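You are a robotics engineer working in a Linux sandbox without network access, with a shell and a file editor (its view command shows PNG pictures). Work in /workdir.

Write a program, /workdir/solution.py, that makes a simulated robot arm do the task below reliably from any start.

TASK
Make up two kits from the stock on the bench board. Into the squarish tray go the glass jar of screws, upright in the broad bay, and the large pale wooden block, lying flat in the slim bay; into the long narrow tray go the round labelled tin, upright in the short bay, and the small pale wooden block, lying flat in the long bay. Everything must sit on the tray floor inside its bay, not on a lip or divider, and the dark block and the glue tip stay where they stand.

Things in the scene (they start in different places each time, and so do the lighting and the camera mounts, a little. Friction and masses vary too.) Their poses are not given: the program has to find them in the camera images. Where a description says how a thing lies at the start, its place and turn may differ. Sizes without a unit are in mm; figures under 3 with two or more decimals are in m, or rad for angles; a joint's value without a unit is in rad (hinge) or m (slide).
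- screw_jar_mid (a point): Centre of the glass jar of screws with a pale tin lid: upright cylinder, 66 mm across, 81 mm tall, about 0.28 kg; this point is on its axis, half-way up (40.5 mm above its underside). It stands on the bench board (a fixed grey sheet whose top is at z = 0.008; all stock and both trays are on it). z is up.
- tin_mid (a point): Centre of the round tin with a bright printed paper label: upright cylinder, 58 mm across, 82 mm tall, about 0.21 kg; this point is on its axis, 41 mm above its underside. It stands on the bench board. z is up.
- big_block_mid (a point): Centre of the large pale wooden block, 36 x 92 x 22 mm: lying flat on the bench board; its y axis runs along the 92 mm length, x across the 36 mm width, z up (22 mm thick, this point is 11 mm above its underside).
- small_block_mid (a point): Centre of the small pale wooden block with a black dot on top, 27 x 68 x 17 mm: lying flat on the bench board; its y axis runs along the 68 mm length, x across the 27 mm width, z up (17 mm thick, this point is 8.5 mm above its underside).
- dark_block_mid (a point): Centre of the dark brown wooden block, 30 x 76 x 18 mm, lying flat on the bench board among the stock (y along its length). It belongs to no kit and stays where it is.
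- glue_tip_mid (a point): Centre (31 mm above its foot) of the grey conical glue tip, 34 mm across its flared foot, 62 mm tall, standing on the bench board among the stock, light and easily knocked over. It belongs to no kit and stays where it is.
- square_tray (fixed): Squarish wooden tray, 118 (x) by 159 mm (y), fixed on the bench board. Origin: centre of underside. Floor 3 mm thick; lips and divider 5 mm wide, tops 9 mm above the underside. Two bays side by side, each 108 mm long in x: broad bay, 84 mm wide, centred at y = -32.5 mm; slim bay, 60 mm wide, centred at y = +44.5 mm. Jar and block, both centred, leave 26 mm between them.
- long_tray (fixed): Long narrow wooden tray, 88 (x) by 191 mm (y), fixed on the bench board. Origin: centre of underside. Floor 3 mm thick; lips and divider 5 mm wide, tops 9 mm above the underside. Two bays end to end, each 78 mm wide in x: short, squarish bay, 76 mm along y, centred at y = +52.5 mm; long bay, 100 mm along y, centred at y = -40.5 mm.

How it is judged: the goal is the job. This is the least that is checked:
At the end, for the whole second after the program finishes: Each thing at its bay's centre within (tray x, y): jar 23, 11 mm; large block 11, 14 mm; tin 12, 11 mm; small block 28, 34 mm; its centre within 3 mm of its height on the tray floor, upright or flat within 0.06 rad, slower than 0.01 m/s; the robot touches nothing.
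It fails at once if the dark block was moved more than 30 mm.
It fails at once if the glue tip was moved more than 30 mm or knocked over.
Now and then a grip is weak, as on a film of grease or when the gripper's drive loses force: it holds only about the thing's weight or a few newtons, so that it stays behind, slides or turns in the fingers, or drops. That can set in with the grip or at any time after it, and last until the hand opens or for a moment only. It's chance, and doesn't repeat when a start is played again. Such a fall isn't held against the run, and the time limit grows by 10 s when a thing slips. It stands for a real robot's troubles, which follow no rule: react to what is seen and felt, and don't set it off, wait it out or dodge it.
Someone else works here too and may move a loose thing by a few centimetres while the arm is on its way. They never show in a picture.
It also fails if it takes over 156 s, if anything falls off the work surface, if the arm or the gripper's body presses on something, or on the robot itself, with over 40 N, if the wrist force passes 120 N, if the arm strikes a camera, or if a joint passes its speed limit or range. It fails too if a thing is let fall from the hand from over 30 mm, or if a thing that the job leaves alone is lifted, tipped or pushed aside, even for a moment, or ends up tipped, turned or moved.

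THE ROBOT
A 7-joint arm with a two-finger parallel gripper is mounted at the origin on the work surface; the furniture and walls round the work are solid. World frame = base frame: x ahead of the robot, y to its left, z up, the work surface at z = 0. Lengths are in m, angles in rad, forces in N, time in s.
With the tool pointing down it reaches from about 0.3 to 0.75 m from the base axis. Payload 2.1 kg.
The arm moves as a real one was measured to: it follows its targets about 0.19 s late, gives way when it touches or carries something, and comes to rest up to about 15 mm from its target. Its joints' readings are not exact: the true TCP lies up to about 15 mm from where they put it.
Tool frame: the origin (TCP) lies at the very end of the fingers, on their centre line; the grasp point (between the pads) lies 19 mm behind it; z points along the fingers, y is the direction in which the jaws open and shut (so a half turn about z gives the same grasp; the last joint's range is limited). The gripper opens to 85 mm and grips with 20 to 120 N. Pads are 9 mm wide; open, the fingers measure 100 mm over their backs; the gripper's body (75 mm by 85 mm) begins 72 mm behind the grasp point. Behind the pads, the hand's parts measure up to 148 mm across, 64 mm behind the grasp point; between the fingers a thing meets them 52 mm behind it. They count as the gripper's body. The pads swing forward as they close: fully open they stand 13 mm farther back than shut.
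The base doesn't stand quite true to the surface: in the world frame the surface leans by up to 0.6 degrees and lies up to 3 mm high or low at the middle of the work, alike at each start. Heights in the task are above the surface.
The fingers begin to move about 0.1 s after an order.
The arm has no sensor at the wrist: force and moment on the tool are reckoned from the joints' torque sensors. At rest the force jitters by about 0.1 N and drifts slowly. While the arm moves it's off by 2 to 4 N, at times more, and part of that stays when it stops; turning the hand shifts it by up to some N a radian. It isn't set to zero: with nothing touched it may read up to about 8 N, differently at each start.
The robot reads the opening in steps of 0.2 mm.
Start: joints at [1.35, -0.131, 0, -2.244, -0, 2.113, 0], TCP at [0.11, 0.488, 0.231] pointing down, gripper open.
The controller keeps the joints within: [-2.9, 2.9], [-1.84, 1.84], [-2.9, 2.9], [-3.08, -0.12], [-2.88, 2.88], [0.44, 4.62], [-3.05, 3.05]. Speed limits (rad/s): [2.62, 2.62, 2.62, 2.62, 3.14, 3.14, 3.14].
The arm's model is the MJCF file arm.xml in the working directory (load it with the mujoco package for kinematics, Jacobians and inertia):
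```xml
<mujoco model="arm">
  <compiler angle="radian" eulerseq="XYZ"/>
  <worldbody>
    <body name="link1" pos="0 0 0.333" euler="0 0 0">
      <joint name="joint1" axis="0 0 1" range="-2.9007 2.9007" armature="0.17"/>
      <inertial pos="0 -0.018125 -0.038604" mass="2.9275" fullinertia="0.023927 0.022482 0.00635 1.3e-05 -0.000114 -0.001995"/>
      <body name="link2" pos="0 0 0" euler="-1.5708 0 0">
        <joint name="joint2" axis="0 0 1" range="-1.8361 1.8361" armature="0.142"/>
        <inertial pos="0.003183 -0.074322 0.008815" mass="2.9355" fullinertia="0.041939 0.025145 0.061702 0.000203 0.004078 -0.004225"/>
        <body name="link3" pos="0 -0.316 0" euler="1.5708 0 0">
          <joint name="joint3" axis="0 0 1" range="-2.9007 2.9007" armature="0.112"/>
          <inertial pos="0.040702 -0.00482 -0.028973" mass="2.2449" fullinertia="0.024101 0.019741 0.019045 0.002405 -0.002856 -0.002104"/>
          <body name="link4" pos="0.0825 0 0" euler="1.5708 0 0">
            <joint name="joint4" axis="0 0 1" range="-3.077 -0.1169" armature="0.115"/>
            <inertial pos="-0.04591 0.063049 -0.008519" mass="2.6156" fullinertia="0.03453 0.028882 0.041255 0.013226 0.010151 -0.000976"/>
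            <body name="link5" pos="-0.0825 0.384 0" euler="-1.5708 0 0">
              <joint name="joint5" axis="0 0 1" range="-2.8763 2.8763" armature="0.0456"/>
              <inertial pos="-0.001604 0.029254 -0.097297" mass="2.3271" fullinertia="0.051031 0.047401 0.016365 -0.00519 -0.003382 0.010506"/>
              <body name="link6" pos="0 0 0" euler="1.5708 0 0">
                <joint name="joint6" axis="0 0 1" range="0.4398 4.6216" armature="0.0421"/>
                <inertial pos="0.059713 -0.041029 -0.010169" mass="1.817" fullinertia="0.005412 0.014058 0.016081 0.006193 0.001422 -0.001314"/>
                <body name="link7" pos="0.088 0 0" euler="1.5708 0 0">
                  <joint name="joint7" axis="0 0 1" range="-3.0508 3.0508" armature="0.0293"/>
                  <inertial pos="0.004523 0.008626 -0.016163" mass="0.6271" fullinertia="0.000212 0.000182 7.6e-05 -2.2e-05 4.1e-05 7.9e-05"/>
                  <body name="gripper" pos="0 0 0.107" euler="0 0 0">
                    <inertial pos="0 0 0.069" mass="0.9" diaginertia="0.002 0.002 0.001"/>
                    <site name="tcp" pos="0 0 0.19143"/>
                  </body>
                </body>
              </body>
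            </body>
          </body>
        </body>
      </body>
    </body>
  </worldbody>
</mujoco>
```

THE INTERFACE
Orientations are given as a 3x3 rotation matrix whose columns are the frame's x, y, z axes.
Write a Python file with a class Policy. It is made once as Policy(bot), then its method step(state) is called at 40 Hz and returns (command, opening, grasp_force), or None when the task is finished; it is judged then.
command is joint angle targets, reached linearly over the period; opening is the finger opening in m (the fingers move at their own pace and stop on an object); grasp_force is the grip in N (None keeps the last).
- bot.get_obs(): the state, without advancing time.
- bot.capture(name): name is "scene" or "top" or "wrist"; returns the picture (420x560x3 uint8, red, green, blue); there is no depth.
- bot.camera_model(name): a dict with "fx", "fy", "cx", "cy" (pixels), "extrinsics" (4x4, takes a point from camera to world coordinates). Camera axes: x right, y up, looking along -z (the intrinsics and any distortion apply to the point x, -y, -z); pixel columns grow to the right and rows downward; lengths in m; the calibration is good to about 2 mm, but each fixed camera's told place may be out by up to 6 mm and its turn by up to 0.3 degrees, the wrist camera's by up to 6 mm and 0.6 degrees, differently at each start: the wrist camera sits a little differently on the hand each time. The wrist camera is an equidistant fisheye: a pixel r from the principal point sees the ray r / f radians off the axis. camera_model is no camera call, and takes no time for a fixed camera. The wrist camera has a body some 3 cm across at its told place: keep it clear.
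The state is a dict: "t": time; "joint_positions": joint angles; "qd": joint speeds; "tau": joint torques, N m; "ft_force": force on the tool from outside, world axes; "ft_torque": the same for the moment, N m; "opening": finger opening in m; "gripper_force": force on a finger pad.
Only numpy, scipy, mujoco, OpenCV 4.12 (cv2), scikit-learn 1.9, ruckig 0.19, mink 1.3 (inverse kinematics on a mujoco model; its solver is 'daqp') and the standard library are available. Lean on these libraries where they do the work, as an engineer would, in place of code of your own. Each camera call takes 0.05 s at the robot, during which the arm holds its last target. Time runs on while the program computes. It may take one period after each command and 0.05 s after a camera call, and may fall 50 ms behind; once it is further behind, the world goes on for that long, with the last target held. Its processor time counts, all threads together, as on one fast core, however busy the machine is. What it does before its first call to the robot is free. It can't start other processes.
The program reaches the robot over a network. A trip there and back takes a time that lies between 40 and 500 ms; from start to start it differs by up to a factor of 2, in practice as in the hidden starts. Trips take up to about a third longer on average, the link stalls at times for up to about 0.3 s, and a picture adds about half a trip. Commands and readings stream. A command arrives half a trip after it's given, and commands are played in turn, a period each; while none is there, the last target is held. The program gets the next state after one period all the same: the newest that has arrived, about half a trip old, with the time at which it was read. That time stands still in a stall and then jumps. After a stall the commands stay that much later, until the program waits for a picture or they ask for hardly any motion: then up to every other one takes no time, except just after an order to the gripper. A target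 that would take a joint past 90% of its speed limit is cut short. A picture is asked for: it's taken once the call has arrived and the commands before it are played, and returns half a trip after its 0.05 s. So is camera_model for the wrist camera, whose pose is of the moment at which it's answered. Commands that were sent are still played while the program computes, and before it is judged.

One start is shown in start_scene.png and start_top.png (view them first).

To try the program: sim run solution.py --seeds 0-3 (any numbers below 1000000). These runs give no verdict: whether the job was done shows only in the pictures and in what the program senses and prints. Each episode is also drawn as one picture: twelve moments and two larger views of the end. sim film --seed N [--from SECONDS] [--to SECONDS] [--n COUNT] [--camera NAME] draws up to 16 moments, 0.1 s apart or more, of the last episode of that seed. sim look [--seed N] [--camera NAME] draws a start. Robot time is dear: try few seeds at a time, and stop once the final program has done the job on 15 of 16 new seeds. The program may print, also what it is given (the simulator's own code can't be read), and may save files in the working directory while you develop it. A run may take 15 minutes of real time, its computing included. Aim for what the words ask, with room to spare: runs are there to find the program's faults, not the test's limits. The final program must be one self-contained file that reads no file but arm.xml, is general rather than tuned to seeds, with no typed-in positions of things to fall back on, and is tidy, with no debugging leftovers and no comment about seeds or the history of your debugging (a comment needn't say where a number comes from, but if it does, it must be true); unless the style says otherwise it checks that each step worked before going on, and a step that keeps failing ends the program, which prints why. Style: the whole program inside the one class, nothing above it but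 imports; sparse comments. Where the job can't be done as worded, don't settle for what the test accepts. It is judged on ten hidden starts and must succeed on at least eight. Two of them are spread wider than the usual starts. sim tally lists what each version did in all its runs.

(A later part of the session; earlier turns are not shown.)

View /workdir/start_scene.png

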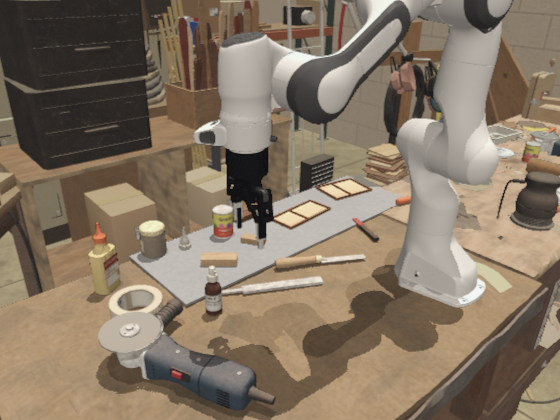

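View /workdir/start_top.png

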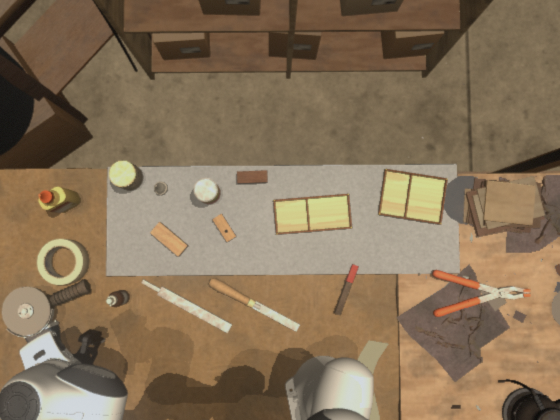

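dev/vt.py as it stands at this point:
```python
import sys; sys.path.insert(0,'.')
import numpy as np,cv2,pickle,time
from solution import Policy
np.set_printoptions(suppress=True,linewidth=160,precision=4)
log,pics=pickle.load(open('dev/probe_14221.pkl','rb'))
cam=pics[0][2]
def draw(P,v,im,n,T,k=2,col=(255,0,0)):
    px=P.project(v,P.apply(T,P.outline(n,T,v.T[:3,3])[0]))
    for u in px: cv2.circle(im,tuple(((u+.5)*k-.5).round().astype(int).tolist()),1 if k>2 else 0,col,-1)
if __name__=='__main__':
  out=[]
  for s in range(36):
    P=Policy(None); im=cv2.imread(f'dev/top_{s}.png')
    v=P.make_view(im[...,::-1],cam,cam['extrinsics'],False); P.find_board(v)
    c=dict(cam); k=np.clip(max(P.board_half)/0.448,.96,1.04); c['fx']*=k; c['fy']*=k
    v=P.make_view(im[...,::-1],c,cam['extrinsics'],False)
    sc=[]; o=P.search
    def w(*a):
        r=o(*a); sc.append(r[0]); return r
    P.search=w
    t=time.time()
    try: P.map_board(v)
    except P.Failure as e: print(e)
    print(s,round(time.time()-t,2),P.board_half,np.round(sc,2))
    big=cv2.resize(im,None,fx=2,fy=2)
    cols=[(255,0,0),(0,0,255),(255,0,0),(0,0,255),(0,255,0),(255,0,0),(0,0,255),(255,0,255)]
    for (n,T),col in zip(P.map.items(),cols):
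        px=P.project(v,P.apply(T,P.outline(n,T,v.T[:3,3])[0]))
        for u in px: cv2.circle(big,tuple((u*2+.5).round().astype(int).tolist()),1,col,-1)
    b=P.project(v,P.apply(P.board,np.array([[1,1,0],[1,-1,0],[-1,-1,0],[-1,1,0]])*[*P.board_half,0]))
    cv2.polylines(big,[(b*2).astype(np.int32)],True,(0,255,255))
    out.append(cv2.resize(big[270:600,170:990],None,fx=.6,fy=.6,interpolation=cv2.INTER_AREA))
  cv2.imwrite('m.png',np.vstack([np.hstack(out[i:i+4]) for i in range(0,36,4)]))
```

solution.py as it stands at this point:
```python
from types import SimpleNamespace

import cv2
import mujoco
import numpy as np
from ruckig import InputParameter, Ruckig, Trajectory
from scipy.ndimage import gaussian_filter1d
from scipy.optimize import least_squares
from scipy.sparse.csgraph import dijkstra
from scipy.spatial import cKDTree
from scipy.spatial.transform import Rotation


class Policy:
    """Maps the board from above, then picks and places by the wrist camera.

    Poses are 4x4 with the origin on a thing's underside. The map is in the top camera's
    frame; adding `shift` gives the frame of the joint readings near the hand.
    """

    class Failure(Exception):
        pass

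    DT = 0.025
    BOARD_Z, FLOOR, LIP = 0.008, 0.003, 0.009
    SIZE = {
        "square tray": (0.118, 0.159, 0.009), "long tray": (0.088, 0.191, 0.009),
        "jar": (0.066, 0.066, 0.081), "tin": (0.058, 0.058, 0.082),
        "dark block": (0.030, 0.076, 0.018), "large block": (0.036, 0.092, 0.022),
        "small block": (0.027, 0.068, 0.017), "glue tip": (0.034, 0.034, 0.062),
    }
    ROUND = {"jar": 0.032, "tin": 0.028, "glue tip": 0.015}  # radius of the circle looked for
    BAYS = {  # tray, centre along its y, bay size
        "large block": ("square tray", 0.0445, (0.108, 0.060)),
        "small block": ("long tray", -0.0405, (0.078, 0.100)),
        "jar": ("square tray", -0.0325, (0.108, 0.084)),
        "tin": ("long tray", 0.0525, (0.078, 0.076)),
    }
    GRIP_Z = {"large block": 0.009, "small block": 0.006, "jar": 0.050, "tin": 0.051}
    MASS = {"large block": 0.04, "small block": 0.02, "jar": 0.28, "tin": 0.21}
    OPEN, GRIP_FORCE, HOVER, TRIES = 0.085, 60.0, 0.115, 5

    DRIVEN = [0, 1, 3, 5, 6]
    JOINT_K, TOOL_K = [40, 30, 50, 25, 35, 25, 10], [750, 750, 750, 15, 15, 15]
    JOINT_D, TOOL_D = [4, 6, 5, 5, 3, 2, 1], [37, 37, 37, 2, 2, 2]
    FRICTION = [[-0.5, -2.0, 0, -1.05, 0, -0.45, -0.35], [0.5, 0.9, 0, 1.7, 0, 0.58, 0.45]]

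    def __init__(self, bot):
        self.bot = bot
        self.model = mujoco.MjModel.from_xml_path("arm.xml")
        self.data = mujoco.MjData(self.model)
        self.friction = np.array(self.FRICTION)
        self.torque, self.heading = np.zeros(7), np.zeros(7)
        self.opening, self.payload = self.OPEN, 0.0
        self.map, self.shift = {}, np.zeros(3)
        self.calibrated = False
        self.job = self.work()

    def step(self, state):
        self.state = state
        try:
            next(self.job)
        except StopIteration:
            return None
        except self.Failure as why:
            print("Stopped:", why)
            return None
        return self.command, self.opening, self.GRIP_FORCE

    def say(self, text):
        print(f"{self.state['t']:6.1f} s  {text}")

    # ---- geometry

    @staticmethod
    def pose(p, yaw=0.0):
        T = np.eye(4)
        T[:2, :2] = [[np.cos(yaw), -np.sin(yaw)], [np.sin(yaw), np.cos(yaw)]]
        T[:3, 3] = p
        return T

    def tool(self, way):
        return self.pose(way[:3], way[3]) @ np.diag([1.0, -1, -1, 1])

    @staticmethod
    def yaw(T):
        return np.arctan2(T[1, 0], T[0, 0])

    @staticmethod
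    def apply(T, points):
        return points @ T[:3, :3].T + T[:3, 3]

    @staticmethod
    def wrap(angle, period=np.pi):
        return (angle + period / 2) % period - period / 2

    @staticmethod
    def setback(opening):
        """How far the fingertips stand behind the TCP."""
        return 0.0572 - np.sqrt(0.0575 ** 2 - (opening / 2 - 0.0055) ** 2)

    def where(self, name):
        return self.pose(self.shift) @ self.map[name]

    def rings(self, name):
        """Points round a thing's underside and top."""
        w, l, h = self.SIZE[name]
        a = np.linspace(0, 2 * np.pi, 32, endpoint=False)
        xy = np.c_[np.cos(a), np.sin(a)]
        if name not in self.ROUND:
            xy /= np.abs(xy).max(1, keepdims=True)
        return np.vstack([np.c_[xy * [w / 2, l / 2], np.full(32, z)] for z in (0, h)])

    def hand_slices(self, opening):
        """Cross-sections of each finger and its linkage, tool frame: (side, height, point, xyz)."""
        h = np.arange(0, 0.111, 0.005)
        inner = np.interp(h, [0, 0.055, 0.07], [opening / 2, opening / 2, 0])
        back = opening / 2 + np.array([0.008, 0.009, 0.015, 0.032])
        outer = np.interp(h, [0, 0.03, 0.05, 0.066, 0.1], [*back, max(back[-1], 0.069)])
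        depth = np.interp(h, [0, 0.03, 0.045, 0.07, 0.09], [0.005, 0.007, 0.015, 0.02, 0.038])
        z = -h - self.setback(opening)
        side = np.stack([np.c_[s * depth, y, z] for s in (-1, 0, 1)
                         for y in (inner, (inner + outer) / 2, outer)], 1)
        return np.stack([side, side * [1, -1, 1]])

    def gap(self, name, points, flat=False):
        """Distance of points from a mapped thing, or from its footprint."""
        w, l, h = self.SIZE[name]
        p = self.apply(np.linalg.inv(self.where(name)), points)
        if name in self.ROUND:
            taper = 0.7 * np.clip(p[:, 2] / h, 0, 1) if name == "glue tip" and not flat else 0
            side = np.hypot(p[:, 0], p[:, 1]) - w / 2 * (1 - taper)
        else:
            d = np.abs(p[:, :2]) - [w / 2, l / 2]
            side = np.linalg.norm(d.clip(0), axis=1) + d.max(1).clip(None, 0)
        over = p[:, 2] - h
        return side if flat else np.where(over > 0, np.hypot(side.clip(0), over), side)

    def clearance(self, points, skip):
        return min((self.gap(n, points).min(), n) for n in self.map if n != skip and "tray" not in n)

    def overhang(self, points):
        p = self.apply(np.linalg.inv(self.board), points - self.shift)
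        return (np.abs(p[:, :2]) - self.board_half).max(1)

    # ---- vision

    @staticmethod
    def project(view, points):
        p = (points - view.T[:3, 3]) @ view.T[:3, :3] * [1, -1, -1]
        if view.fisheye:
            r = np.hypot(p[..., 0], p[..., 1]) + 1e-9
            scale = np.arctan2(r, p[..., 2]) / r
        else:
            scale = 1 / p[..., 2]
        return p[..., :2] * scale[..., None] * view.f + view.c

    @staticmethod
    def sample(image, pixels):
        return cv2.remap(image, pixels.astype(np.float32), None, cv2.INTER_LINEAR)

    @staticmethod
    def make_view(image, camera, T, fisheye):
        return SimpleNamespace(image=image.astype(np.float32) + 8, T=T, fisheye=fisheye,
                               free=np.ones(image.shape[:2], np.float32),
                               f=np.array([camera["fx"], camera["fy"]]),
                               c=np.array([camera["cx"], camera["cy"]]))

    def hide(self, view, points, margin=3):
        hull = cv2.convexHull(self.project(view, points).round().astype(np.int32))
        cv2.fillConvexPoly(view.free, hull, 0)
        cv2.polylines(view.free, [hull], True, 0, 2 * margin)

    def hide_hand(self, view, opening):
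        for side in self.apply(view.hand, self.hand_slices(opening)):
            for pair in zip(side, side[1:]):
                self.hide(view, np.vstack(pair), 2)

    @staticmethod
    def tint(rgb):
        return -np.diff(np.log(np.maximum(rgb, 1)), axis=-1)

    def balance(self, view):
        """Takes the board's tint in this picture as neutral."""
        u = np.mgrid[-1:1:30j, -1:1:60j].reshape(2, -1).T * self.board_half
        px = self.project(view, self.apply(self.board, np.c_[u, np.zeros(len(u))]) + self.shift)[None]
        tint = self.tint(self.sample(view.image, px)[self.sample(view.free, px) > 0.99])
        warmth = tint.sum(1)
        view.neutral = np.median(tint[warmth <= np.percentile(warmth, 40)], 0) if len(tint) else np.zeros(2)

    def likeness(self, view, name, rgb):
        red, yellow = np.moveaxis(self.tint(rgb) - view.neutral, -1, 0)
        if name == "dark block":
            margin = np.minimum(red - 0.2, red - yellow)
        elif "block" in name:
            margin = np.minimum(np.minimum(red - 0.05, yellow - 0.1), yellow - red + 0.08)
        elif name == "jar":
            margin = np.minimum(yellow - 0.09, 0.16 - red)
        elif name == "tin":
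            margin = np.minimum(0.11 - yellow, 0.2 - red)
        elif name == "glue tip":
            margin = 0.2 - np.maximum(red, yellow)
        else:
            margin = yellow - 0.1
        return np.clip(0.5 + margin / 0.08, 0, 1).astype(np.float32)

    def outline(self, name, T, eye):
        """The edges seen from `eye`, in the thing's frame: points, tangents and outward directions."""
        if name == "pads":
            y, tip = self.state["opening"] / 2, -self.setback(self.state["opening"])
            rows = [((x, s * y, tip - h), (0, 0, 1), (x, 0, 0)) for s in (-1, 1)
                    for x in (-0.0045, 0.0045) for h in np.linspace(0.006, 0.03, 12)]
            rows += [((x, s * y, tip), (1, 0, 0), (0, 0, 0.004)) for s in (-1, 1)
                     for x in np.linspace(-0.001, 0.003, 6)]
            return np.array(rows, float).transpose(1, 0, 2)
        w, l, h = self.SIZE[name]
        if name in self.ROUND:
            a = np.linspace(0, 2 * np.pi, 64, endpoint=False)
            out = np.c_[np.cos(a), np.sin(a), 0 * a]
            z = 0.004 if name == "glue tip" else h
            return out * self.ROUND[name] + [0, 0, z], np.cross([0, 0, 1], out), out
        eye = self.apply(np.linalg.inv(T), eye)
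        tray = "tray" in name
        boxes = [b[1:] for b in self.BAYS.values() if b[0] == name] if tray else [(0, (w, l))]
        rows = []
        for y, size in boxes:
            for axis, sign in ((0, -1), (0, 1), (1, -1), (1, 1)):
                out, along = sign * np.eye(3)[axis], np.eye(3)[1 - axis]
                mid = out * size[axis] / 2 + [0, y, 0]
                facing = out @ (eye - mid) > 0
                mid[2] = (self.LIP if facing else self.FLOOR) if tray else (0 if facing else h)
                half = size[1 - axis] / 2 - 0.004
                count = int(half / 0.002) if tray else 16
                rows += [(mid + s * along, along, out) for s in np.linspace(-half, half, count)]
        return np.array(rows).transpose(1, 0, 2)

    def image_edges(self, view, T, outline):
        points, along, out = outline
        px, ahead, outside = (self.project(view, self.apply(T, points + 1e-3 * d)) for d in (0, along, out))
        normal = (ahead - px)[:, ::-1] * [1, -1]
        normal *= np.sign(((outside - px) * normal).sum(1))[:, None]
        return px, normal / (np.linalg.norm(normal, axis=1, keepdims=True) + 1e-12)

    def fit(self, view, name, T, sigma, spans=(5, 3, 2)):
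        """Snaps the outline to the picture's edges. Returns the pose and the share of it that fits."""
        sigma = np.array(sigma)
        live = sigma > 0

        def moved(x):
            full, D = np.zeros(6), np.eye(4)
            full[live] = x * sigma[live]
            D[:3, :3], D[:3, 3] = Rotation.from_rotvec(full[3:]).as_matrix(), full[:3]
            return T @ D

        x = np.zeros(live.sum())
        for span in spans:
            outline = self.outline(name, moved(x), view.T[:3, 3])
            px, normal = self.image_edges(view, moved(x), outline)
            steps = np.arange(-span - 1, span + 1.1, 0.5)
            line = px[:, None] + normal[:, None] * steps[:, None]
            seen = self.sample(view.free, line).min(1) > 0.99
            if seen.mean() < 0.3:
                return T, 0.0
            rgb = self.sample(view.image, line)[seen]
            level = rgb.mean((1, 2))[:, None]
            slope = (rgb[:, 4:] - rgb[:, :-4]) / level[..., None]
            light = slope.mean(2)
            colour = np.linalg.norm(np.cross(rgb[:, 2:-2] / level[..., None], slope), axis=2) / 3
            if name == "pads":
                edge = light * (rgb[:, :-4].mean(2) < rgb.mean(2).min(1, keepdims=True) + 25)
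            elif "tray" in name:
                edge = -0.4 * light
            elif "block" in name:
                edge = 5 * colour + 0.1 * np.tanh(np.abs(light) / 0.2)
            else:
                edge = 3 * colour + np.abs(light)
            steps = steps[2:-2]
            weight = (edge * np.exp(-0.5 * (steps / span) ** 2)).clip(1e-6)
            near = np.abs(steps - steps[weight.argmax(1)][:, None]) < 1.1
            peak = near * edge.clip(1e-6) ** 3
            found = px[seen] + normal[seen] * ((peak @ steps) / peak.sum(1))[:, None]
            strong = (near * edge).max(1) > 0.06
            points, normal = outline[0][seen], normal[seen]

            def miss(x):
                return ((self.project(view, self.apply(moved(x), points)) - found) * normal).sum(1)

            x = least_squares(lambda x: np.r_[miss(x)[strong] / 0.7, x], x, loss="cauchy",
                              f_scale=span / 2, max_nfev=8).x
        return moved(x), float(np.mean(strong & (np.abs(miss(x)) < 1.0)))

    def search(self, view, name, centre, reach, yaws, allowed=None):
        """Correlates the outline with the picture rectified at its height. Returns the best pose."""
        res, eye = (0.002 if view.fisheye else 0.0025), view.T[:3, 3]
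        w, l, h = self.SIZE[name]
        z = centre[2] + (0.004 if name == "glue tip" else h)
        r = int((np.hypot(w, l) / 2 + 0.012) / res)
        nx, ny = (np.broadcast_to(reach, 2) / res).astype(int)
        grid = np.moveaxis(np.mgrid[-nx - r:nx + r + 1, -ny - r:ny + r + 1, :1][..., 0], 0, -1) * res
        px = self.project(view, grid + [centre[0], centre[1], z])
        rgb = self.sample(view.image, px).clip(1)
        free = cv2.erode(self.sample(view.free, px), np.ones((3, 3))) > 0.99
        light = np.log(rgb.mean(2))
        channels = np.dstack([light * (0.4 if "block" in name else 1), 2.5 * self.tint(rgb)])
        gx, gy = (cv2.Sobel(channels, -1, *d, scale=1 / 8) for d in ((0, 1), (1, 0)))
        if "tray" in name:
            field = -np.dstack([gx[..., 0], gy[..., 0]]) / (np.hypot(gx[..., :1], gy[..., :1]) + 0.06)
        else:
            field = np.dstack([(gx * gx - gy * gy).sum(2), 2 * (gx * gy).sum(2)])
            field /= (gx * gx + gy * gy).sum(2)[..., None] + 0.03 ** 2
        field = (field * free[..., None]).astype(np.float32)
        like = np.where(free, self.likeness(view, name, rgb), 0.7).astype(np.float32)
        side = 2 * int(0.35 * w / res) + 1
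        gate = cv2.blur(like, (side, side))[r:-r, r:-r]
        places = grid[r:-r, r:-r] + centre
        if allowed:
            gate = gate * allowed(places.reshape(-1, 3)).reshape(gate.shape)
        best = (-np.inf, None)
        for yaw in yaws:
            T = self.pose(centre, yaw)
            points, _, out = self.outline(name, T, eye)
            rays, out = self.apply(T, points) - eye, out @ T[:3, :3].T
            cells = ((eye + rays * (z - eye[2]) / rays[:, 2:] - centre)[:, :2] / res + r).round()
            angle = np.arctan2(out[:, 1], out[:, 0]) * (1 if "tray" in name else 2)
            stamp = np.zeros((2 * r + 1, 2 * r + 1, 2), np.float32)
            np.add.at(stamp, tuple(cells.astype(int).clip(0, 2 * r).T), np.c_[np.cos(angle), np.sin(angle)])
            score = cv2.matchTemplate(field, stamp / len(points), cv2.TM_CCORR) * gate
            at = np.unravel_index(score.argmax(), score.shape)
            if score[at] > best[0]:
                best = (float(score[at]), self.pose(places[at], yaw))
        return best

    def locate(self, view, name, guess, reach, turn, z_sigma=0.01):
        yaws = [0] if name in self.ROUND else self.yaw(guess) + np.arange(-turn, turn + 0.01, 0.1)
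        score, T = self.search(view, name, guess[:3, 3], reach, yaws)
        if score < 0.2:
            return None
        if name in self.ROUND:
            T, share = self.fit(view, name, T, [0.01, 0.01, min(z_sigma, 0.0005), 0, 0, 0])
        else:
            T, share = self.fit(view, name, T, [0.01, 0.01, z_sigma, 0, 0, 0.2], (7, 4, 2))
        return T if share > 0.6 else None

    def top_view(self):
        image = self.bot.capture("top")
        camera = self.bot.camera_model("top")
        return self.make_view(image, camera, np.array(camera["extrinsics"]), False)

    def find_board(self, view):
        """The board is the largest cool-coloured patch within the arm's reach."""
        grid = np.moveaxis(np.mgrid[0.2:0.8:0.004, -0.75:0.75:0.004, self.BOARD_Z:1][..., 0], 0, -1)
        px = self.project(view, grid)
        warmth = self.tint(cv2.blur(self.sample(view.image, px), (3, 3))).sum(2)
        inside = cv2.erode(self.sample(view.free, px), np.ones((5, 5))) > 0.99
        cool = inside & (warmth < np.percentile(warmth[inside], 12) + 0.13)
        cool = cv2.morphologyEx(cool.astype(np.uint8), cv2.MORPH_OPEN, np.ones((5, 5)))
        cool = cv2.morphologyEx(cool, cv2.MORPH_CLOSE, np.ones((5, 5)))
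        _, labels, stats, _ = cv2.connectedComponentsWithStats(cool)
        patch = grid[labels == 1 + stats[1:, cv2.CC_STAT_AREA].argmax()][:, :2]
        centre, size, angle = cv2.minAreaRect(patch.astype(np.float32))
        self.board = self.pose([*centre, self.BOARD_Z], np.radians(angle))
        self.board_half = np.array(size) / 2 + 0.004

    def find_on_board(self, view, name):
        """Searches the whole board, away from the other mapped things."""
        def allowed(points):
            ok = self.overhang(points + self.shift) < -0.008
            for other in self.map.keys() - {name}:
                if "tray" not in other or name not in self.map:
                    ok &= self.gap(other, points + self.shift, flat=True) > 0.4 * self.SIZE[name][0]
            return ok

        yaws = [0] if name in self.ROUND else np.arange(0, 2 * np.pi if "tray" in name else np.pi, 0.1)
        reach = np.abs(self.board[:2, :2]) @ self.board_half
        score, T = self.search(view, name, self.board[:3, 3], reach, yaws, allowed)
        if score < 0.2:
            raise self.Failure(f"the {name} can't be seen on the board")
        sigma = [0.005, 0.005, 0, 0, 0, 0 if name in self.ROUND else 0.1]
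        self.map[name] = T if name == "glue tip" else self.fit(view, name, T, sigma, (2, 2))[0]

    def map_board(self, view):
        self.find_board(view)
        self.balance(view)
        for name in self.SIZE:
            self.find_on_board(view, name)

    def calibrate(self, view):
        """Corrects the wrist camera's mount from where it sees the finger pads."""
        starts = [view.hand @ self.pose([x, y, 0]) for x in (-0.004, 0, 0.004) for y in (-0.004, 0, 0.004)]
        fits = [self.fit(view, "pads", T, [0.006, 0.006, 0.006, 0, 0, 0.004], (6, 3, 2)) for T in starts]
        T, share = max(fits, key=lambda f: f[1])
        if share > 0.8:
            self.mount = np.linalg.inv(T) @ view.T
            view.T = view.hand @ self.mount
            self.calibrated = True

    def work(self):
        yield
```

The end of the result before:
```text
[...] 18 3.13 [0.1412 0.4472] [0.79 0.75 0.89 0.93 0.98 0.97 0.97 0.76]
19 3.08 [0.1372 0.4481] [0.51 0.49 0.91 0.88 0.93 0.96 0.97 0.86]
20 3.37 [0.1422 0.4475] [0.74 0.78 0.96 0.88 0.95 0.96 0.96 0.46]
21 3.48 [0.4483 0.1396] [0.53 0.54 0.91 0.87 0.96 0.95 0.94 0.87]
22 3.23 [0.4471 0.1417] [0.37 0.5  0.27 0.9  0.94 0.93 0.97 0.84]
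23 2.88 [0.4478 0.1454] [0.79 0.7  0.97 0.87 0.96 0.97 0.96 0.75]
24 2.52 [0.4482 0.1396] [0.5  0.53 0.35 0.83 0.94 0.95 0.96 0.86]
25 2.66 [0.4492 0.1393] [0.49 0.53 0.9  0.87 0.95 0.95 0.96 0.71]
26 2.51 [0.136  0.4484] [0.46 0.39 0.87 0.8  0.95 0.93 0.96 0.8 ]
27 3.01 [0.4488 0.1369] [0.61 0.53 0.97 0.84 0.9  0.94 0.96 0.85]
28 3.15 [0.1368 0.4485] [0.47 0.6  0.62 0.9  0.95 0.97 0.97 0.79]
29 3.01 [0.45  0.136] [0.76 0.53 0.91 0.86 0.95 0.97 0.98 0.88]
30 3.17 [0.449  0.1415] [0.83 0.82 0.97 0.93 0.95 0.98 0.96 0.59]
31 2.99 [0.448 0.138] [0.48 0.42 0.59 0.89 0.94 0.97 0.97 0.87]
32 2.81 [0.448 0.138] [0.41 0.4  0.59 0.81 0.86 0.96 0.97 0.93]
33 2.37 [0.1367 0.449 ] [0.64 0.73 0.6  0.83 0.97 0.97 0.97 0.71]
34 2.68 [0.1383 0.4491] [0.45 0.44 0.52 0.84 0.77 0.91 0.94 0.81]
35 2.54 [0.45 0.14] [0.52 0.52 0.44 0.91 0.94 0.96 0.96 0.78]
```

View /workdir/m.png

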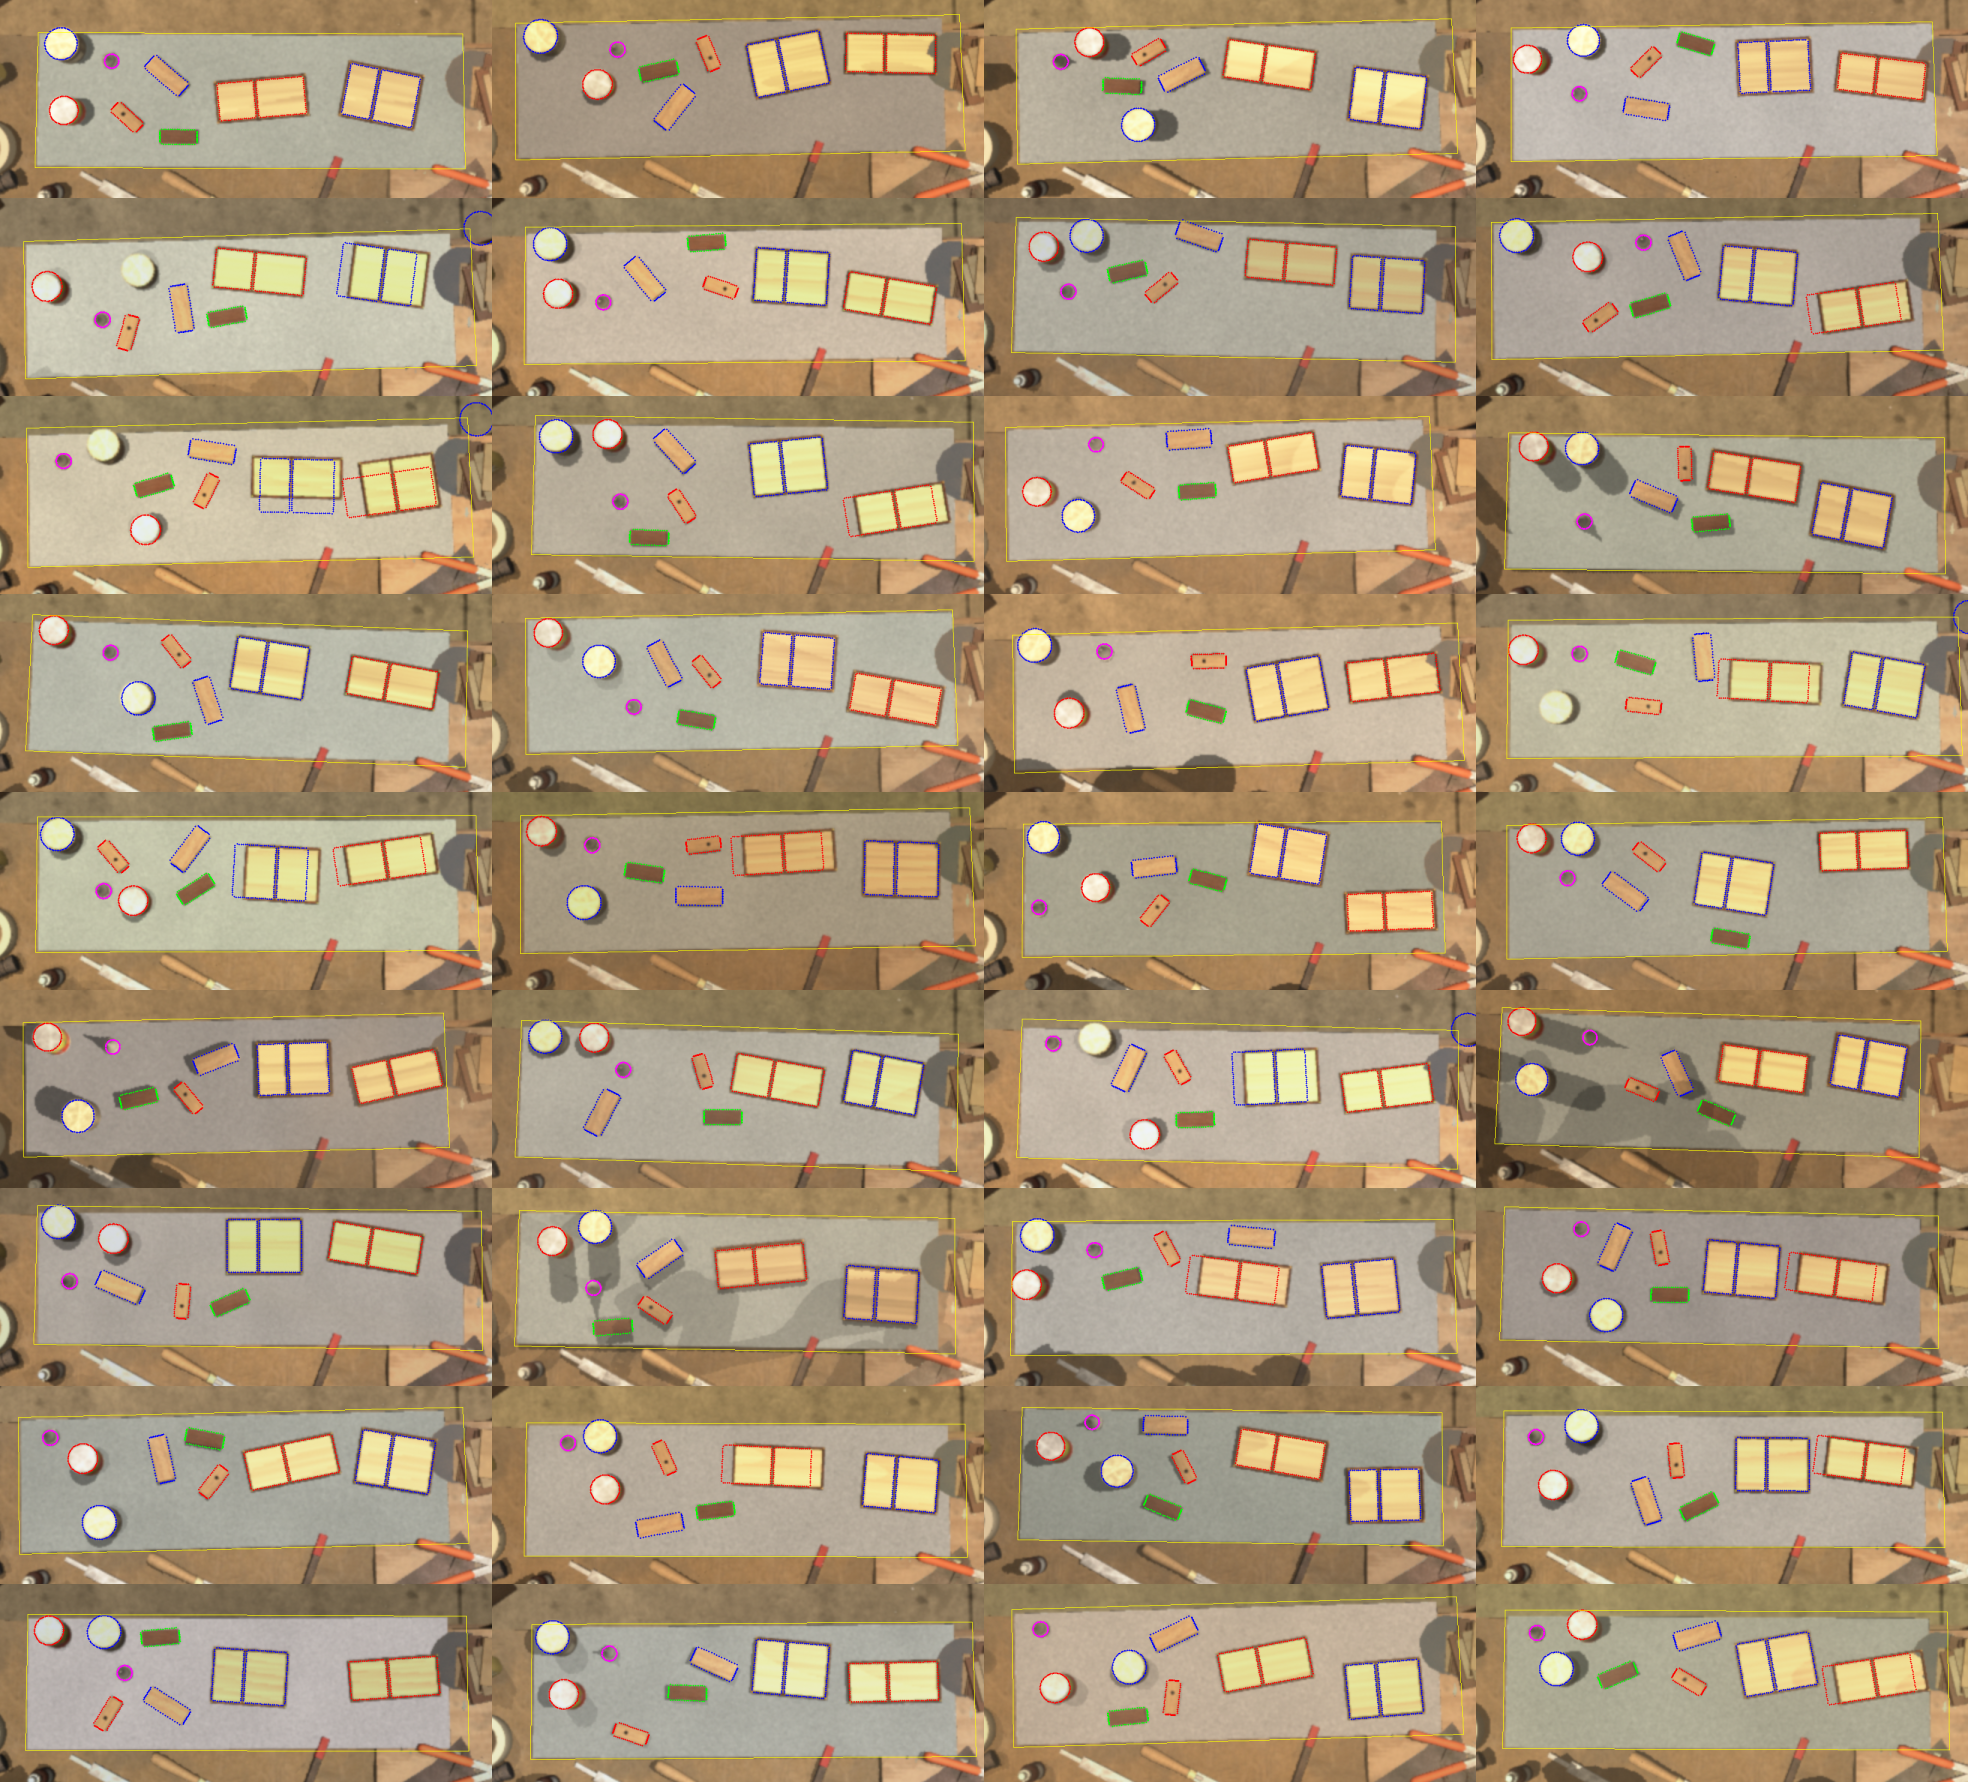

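```bash
cd /workdir; python - <<'E'
s=open('solution.py').read()
a=s.index('    def search('); b=s.index('    def locate(')
s=s[:a]+'''    def search(self, view, name, centre, reach, yaws, allowed=None):
        """Correlates the outline with the picture rectified at its height. Returns the best pose."""
        tray, eye = "tray" in name, view.T[:3, 3]
        res = 0.004 if tray else 0.002 if view.fisheye else 0.0025
        w, l, h = self.SIZE[name]
        z = centre[2] + (0.004 if name == "glue tip" else h)
        r = int((np.hypot(w, l) / 2 + 0.012) / res)
        nx, ny = (np.broadcast_to(reach, 2) / res).astype(int)
        grid = np.moveaxis(np.mgrid[-nx - r:nx + r + 1, -ny - r:ny + r + 1, :1][..., 0], 0, -1) * res
        px = self.project(view, grid + [centre[0], centre[1], z])
        rgb = self.sample(view.image, px).clip(1)
        free = cv2.erode(self.sample(view.free, px), np.ones((3, 3))) > 0.99
        light = np.log(rgb.mean(2))
        if tray:
            lips = cv2.morphologyEx(light, cv2.MORPH_BLACKHAT, np.ones((5, 5)))
            field = cv2.GaussianBlur(cv2.dilate(np.tanh(lips / 0.3), np.ones((1, 1))), (0, 0), 0.8)[..., None]
        else:
            channels = np.dstack([light * (0.4 if "block" in name else 1), 2.5 * self.tint(rgb)])
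            gx, gy = (cv2.Sobel(channels, -1, *d, scale=1 / 8) for d in ((0, 1), (1, 0)))
            field = np.dstack([(gx * gx - gy * gy).sum(2), 2 * (gx * gy).sum(2)])
            field /= (gx * gx + gy * gy).sum(2)[..., None] + 0.03 ** 2
        field = (field * free[..., None]).astype(np.float32)
        like = np.where(free, self.likeness(view, name, rgb), 0.7).astype(np.float32)
        side = 2 * int(0.35 * w / res) + 1
        gate = cv2.blur(like, (side, side))[r:-r, r:-r]
        places = grid[r:-r, r:-r] + centre
        if allowed:
            gate = gate * allowed(places.reshape(-1, 3)).reshape(gate.shape)
        best = (-np.inf, None)
        for yaw in yaws:
            T = self.pose(centre, yaw)
            points, _, out = self.outline(name, T, eye)
            rays = self.apply(T, points + tray * 0.0025 * out) - eye
            cells = ((eye + rays * (z - eye[2]) / rays[:, 2:] - centre)[:, :2] / res + r).round()
            angle = 2 * (np.arctan2(out[:, 1], out[:, 0]) + yaw)
            stamp = np.zeros((2 * r + 1, 2 * r + 1, field.shape[2]), np.float32)
            np.add.at(stamp, tuple(cells.astype(int).clip(0, 2 * r).T),
                      1 if tray else np.c_[np.cos(angle), np.sin(angle)])
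            score = cv2.matchTemplate(field, stamp / len(points), cv2.TM_CCORR) * gate
            at = np.unravel_index(score.argmax(), score.shape)
            if score[at] > best[0]:
                best = (float(score[at]), self.pose(places[at], yaw))
        return best

'''+s[b:]
s=s.replace("cv2.dilate(np.tanh(lips / 0.3), np.ones((1, 1)))","np.tanh(lips / 0.3)")
s=s.replace('''                rows += [(mid + s * along, along, out) for s in np.linspace(-half, half, count)]
        return np.array(rows).transpose(1, 0, 2)''','''                points = mid + np.outer(np.linspace(-half, half, count), along)
                rows.append(np.broadcast_arrays(points, along, out))
        return np.concatenate(rows, 1)''')
s=s.replace("np.minimum(yellow - 0.09, 0.16 - red)","np.minimum(yellow - 0.02, 0.2 - red)")
s=s.replace('''        else:
            margin = yellow - 0.1
''','''        else:
            margin = yellow - 0.06
''')
s=s.replace('''        yaws = [0] if name in self.ROUND else np.arange(0, 2 * np.pi if "tray" in name else np.pi, 0.1)
''','''        yaws = [0] if name in self.ROUND else np.linspace(0, np.pi, 20, endpoint=False)
        if "tray" in name:
            yaws = np.linspace(0, 2 * np.pi, 80, endpoint=False)
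''').replace("sigma, (2, 2))[0]","sigma, (2, 2, 2))[0]")
s=s.replace("        self.bot = bot\n","        cv2.setNumThreads(1)\n        self.bot = bot\n")
s=s.replace("cv2.MORPH_OPEN, np.ones((5, 5)))\n        cool = cv2.morphologyEx(cool, cv2.MORPH_CLOSE, np.ones((5, 5)))","cv2.MORPH_OPEN, np.ones((5, 5)))")
open('solution.py','w').write(s)
s=open('dev/vt.py').read()
s=s.replace("c=dict(cam); k=np.clip(max(P.board_half)/0.448,.96,1.04);","row=P.tint(im[...,::-1].astype('f4')+8).sum(2); yy=[np.nanmax([np.sum(r[100:500]<np.percentile(row[170:270,130:440],30)+.12)]) for r in row[255:268]]; c=dict(cam); k=1;")
s=s.replace("np.round(sc,2))","np.round(sc,2),[(P.tint(P.sample(v.image,P.project(v,P.map[n][:3,3]+np.random.uniform(-.015,.015,(1,50,3))*[1,1,0]+[0,0,P.SIZE[n][2]])).mean((0,1)))-v.neutral).round(2).tolist() for n in ('jar','tin','large block','dark block','long tray')].__repr__().replace('0000','')[:0],*[(P.tint(P.sample(v.image,P.project(v,P.map[n][:3,3]+np.random.uniform(-.012,.012,(1,50,3))*[1,1,0]+[0,0,P.SIZE[n][2]])).mean((0,1)))-v.neutral).round(2) for n in ('jar','tin','large block','dark block')])")
open('dev/vt.py','w').write(s)
E
python dev/vt.py
```

View /workdir/m.png

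```text
0 1.05 [0.444 0.14 ] [0.64 0.63 0.93 0.92 0.97 0.88 0.95 0.85]  [0.02 0.14] [ 0.02 -0.02] [0.24 0.26] [0.34 0.2 ]
1 1.09 [0.1419 0.4503] [0.58 0.59 0.95 0.93 0.97 0.94 0.94 0.78]  [-0.04  0.23] [-0.02  0.05] [0.18 0.28] [0.29 0.22]
2 1.11 [0.1412 0.4541] [0.62 0.63 0.95 0.87 0.92 0.96 0.95 0.79]  [-0.04  0.13] [-0.01 -0.01] [0.2  0.27] [0.32 0.21]
3 1.03 [0.1395 0.4396] [0.65 0.65 0.95 0.83 0.97 0.96 0.97 0.89]  [-0.02  0.15] [0.01 0.03] [0.22 0.29] [0.32 0.24]
4 1.1 [0.143  0.4664] [0.7  0.65 0.53 0.74 0.97 0.97 0.96 0.88]  [-0.03  0.03] [-0.03 -0.04] [0.19 0.28] [0.36 0.23]
5 1.05 [0.1432 0.4568] [0.66 0.66 0.78 0.83 0.93 0.89 0.98 0.86]  [-0.1   0.08] [-0.1  -0.05] [0.13 0.29] [0.32 0.23]
6 1.17 [0.4585 0.1414] [0.61 0.67 0.58 0.75 0.92 0.94 0.9  0.87]  [-0.04  0.04] [-0.04 -0.05] [0.21 0.24] [0.27 0.15]
7 1.18 [0.1433 0.467 ] [0.65 0.67 0.95 0.87 0.95 0.89 0.97 0.9 ]  [-0.06  0.18] [-0.06  0.02] [0.2 0.3] [0.31 0.25]
8 1.27 [0.1451 0.462 ] [0.64 0.65 0.53 0.85 0.96 0.96 0.96 0.86]  [-0.08  0.03] [-0.08 -0.11] [0.17 0.28] [0.36 0.23]
9 1.28 [0.4599 0.1448] [0.63 0.62 0.8  0.91 0.95 0.94 0.96 0.83]  [-0.07  0.09] [-0.07 -0.06] [0.19 0.26] [0.32 0.21]
10 1.24 [0.139  0.4452] [0.61 0.61 0.96 0.85 0.9  0.89 0.94 0.82]  [-0.03  0.18] [0.   0.04] [0.2  0.27] [0.26 0.17]
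11 1.28 [0.4534 0.1436] [0.76 0.78 0.94 0.86 0.92 0.89 0.97 0.87]  [0.05 0.21] [0.06 0.  ] [0.24 0.24] [0.35 0.19]
12 1.26 [0.455  0.1428] [0.65 0.61 0.75 0.89 0.96 0.97 0.95 0.91]  [-0.    0.06] [ 0.03 -0.01] [0.24 0.27] [0.36 0.22]
13 1.43 [0.1417 0.447 ] [0.62 0.61 0.96 0.89 0.97 0.96 0.94 0.87]  [0.01 0.14] [0.03 0.  ] [0.22 0.24] [0.28 0.16]
14 1.44 [0.1424 0.4655] [0.67 0.64 0.94 0.87 0.93 0.9  0.97 0.8 ]  [-0.04  0.17] [-0.03 -0.01] [0.16 0.25] [0.3  0.19]
15 1.28 [0.1439 0.4702] [0.65 0.62 0.45 0.89 0.96 0.92 0.96 0.84]  [-0.04  0.01] [-0.04 -0.07] [0.16 0.22] [0.28 0.14]
16 1.32 [0.458 0.14 ] [0.64 0.68 0.8  0.83 0.92 0.97 0.92 0.87]  [-0.02  0.1 ] [-0.01 -0.06] [0.23 0.24] [0.34 0.17]
17 1.44 [0.1434 0.469 ] [0.62 0.6  0.96 0.87 0.97 0.97 0.97 0.79]  [-0.09  0.2 ] [-0.01  0.03] [0.21 0.24] [0.26 0.15]
18 1.34 [0.1384 0.4377] [0.59 0.54 0.94 0.91 0.94 0.91 0.95 0.76]  [0.   0.16] [ 0.01 -0.03] [0.22 0.25] [0.33 0.18]
19 1.26 [0.1389 0.455 ] [0.57 0.61 0.93 0.9  0.97 0.97 0.97 0.85]  [-0.02  0.19] [0.04 0.03] [0.22 0.24] [0.31 0.19]
20 1.48 [0.1407 0.4406] [0.74 0.68 0.96 0.88 0.91 0.91 0.92 0.48]  [0.01 0.25] [0.01 0.06] [0.19 0.28] [0.28 0.22]
21 1.41 [0.4563 0.1428] [0.67 0.65 0.94 0.91 0.96 0.96 0.97 0.87]  [-0.04  0.18] [0.01 0.02] [0.2  0.23] [0.26 0.16]
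22 1.38 [0.4564 0.1432] [0.61 0.58 0.63 0.93 0.95 0.94 0.96 0.83]  [-0.07  0.06] [-0.07 -0.07] [0.15 0.29] [0.33 0.24]
23 1.34 [0.4384 0.142 ] [0.66 0.72 0.96 0.85 0.9  0.94 0.92 0.76]  [0.04 0.24] [0.05 0.03] [0.23 0.26] [0.32 0.18]
24 1.55 [0.4642 0.1457] [0.69 0.65 0.71 0.89 0.95 0.91 0.94 0.84]  [-0.06  0.08] [-0.06 -0.06] [0.13 0.3 ] [0.31 0.23]
25 1.42 [0.4543 0.1404] [0.73 0.74 0.94 0.86 0.9  0.97 0.95 0.7 ]  [-0.01  0.16] [0.01 0.  ] [0.19 0.24] [0.28 0.16]
26 1.33 [0.1396 0.4604] [0.64 0.59 0.93 0.85 0.92 0.92 0.97 0.77]  [-0.03  0.17] [-0.01  0.  ] [0.2  0.27] [0.28 0.19]
27 1.37 [0.453  0.1386] [0.64 0.65 0.97 0.84 0.89 0.94 0.96 0.84]  [-0.06  0.21] [-0.01  0.07] [0.2  0.31] [0.3  0.26]
28 1.33 [0.1415 0.4642] [0.64 0.58 0.91 0.93 0.98 0.92 0.97 0.76]  [0.01 0.12] [ 0.03 -0.02] [0.23 0.26] [0.35 0.21]
29 1.32 [0.456 0.138] [0.66 0.58 0.93 0.88 0.95 0.97 0.95 0.88]  [-0.03  0.22] [-0.    0.04] [0.21 0.29] [0.32 0.23]
30 1.43 [0.4388 0.1383] [0.72 0.66 0.97 0.9  0.92 0.95 0.98 0.63]  [0.07 0.22] [0.08 0.02] [0.24 0.24] [0.31 0.16]
31 1.53 [0.458 0.142] [0.7  0.68 0.88 0.9  0.95 0.97 0.95 0.86]  [-0.08  0.1 ] [-0.06  0.01] [0.19 0.31] [0.3  0.24]
32 1.45 [0.458 0.142] [0.67 0.66 0.85 0.86 0.83 0.9  0.95 0.93]  [-0.06  0.1 ] [-0.06  0.01] [0.16 0.32] [0.31 0.27]
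33 1.43 [0.1405 0.459 ] [0.67 0.63 0.89 0.9  0.96 0.95 0.98 0.72]  [-0.    0.11] [ 0.01 -0.02] [0.2  0.26] [0.34 0.22]
34 1.4 [0.143  0.4643] [0.66 0.58 0.85 0.91 0.76 0.96 0.96 0.8 ]  [-0.11  0.09] [-0.1  -0.01] [0.16 0.25] [0.22 0.16]
35 1.49 [0.46  0.144] [0.55 0.57 0.81 0.93 0.91 0.97 0.94 0.77]  [-0.04  0.07] [-0.   -0.02] [0.22 0.23] [0.27 0.13]
```

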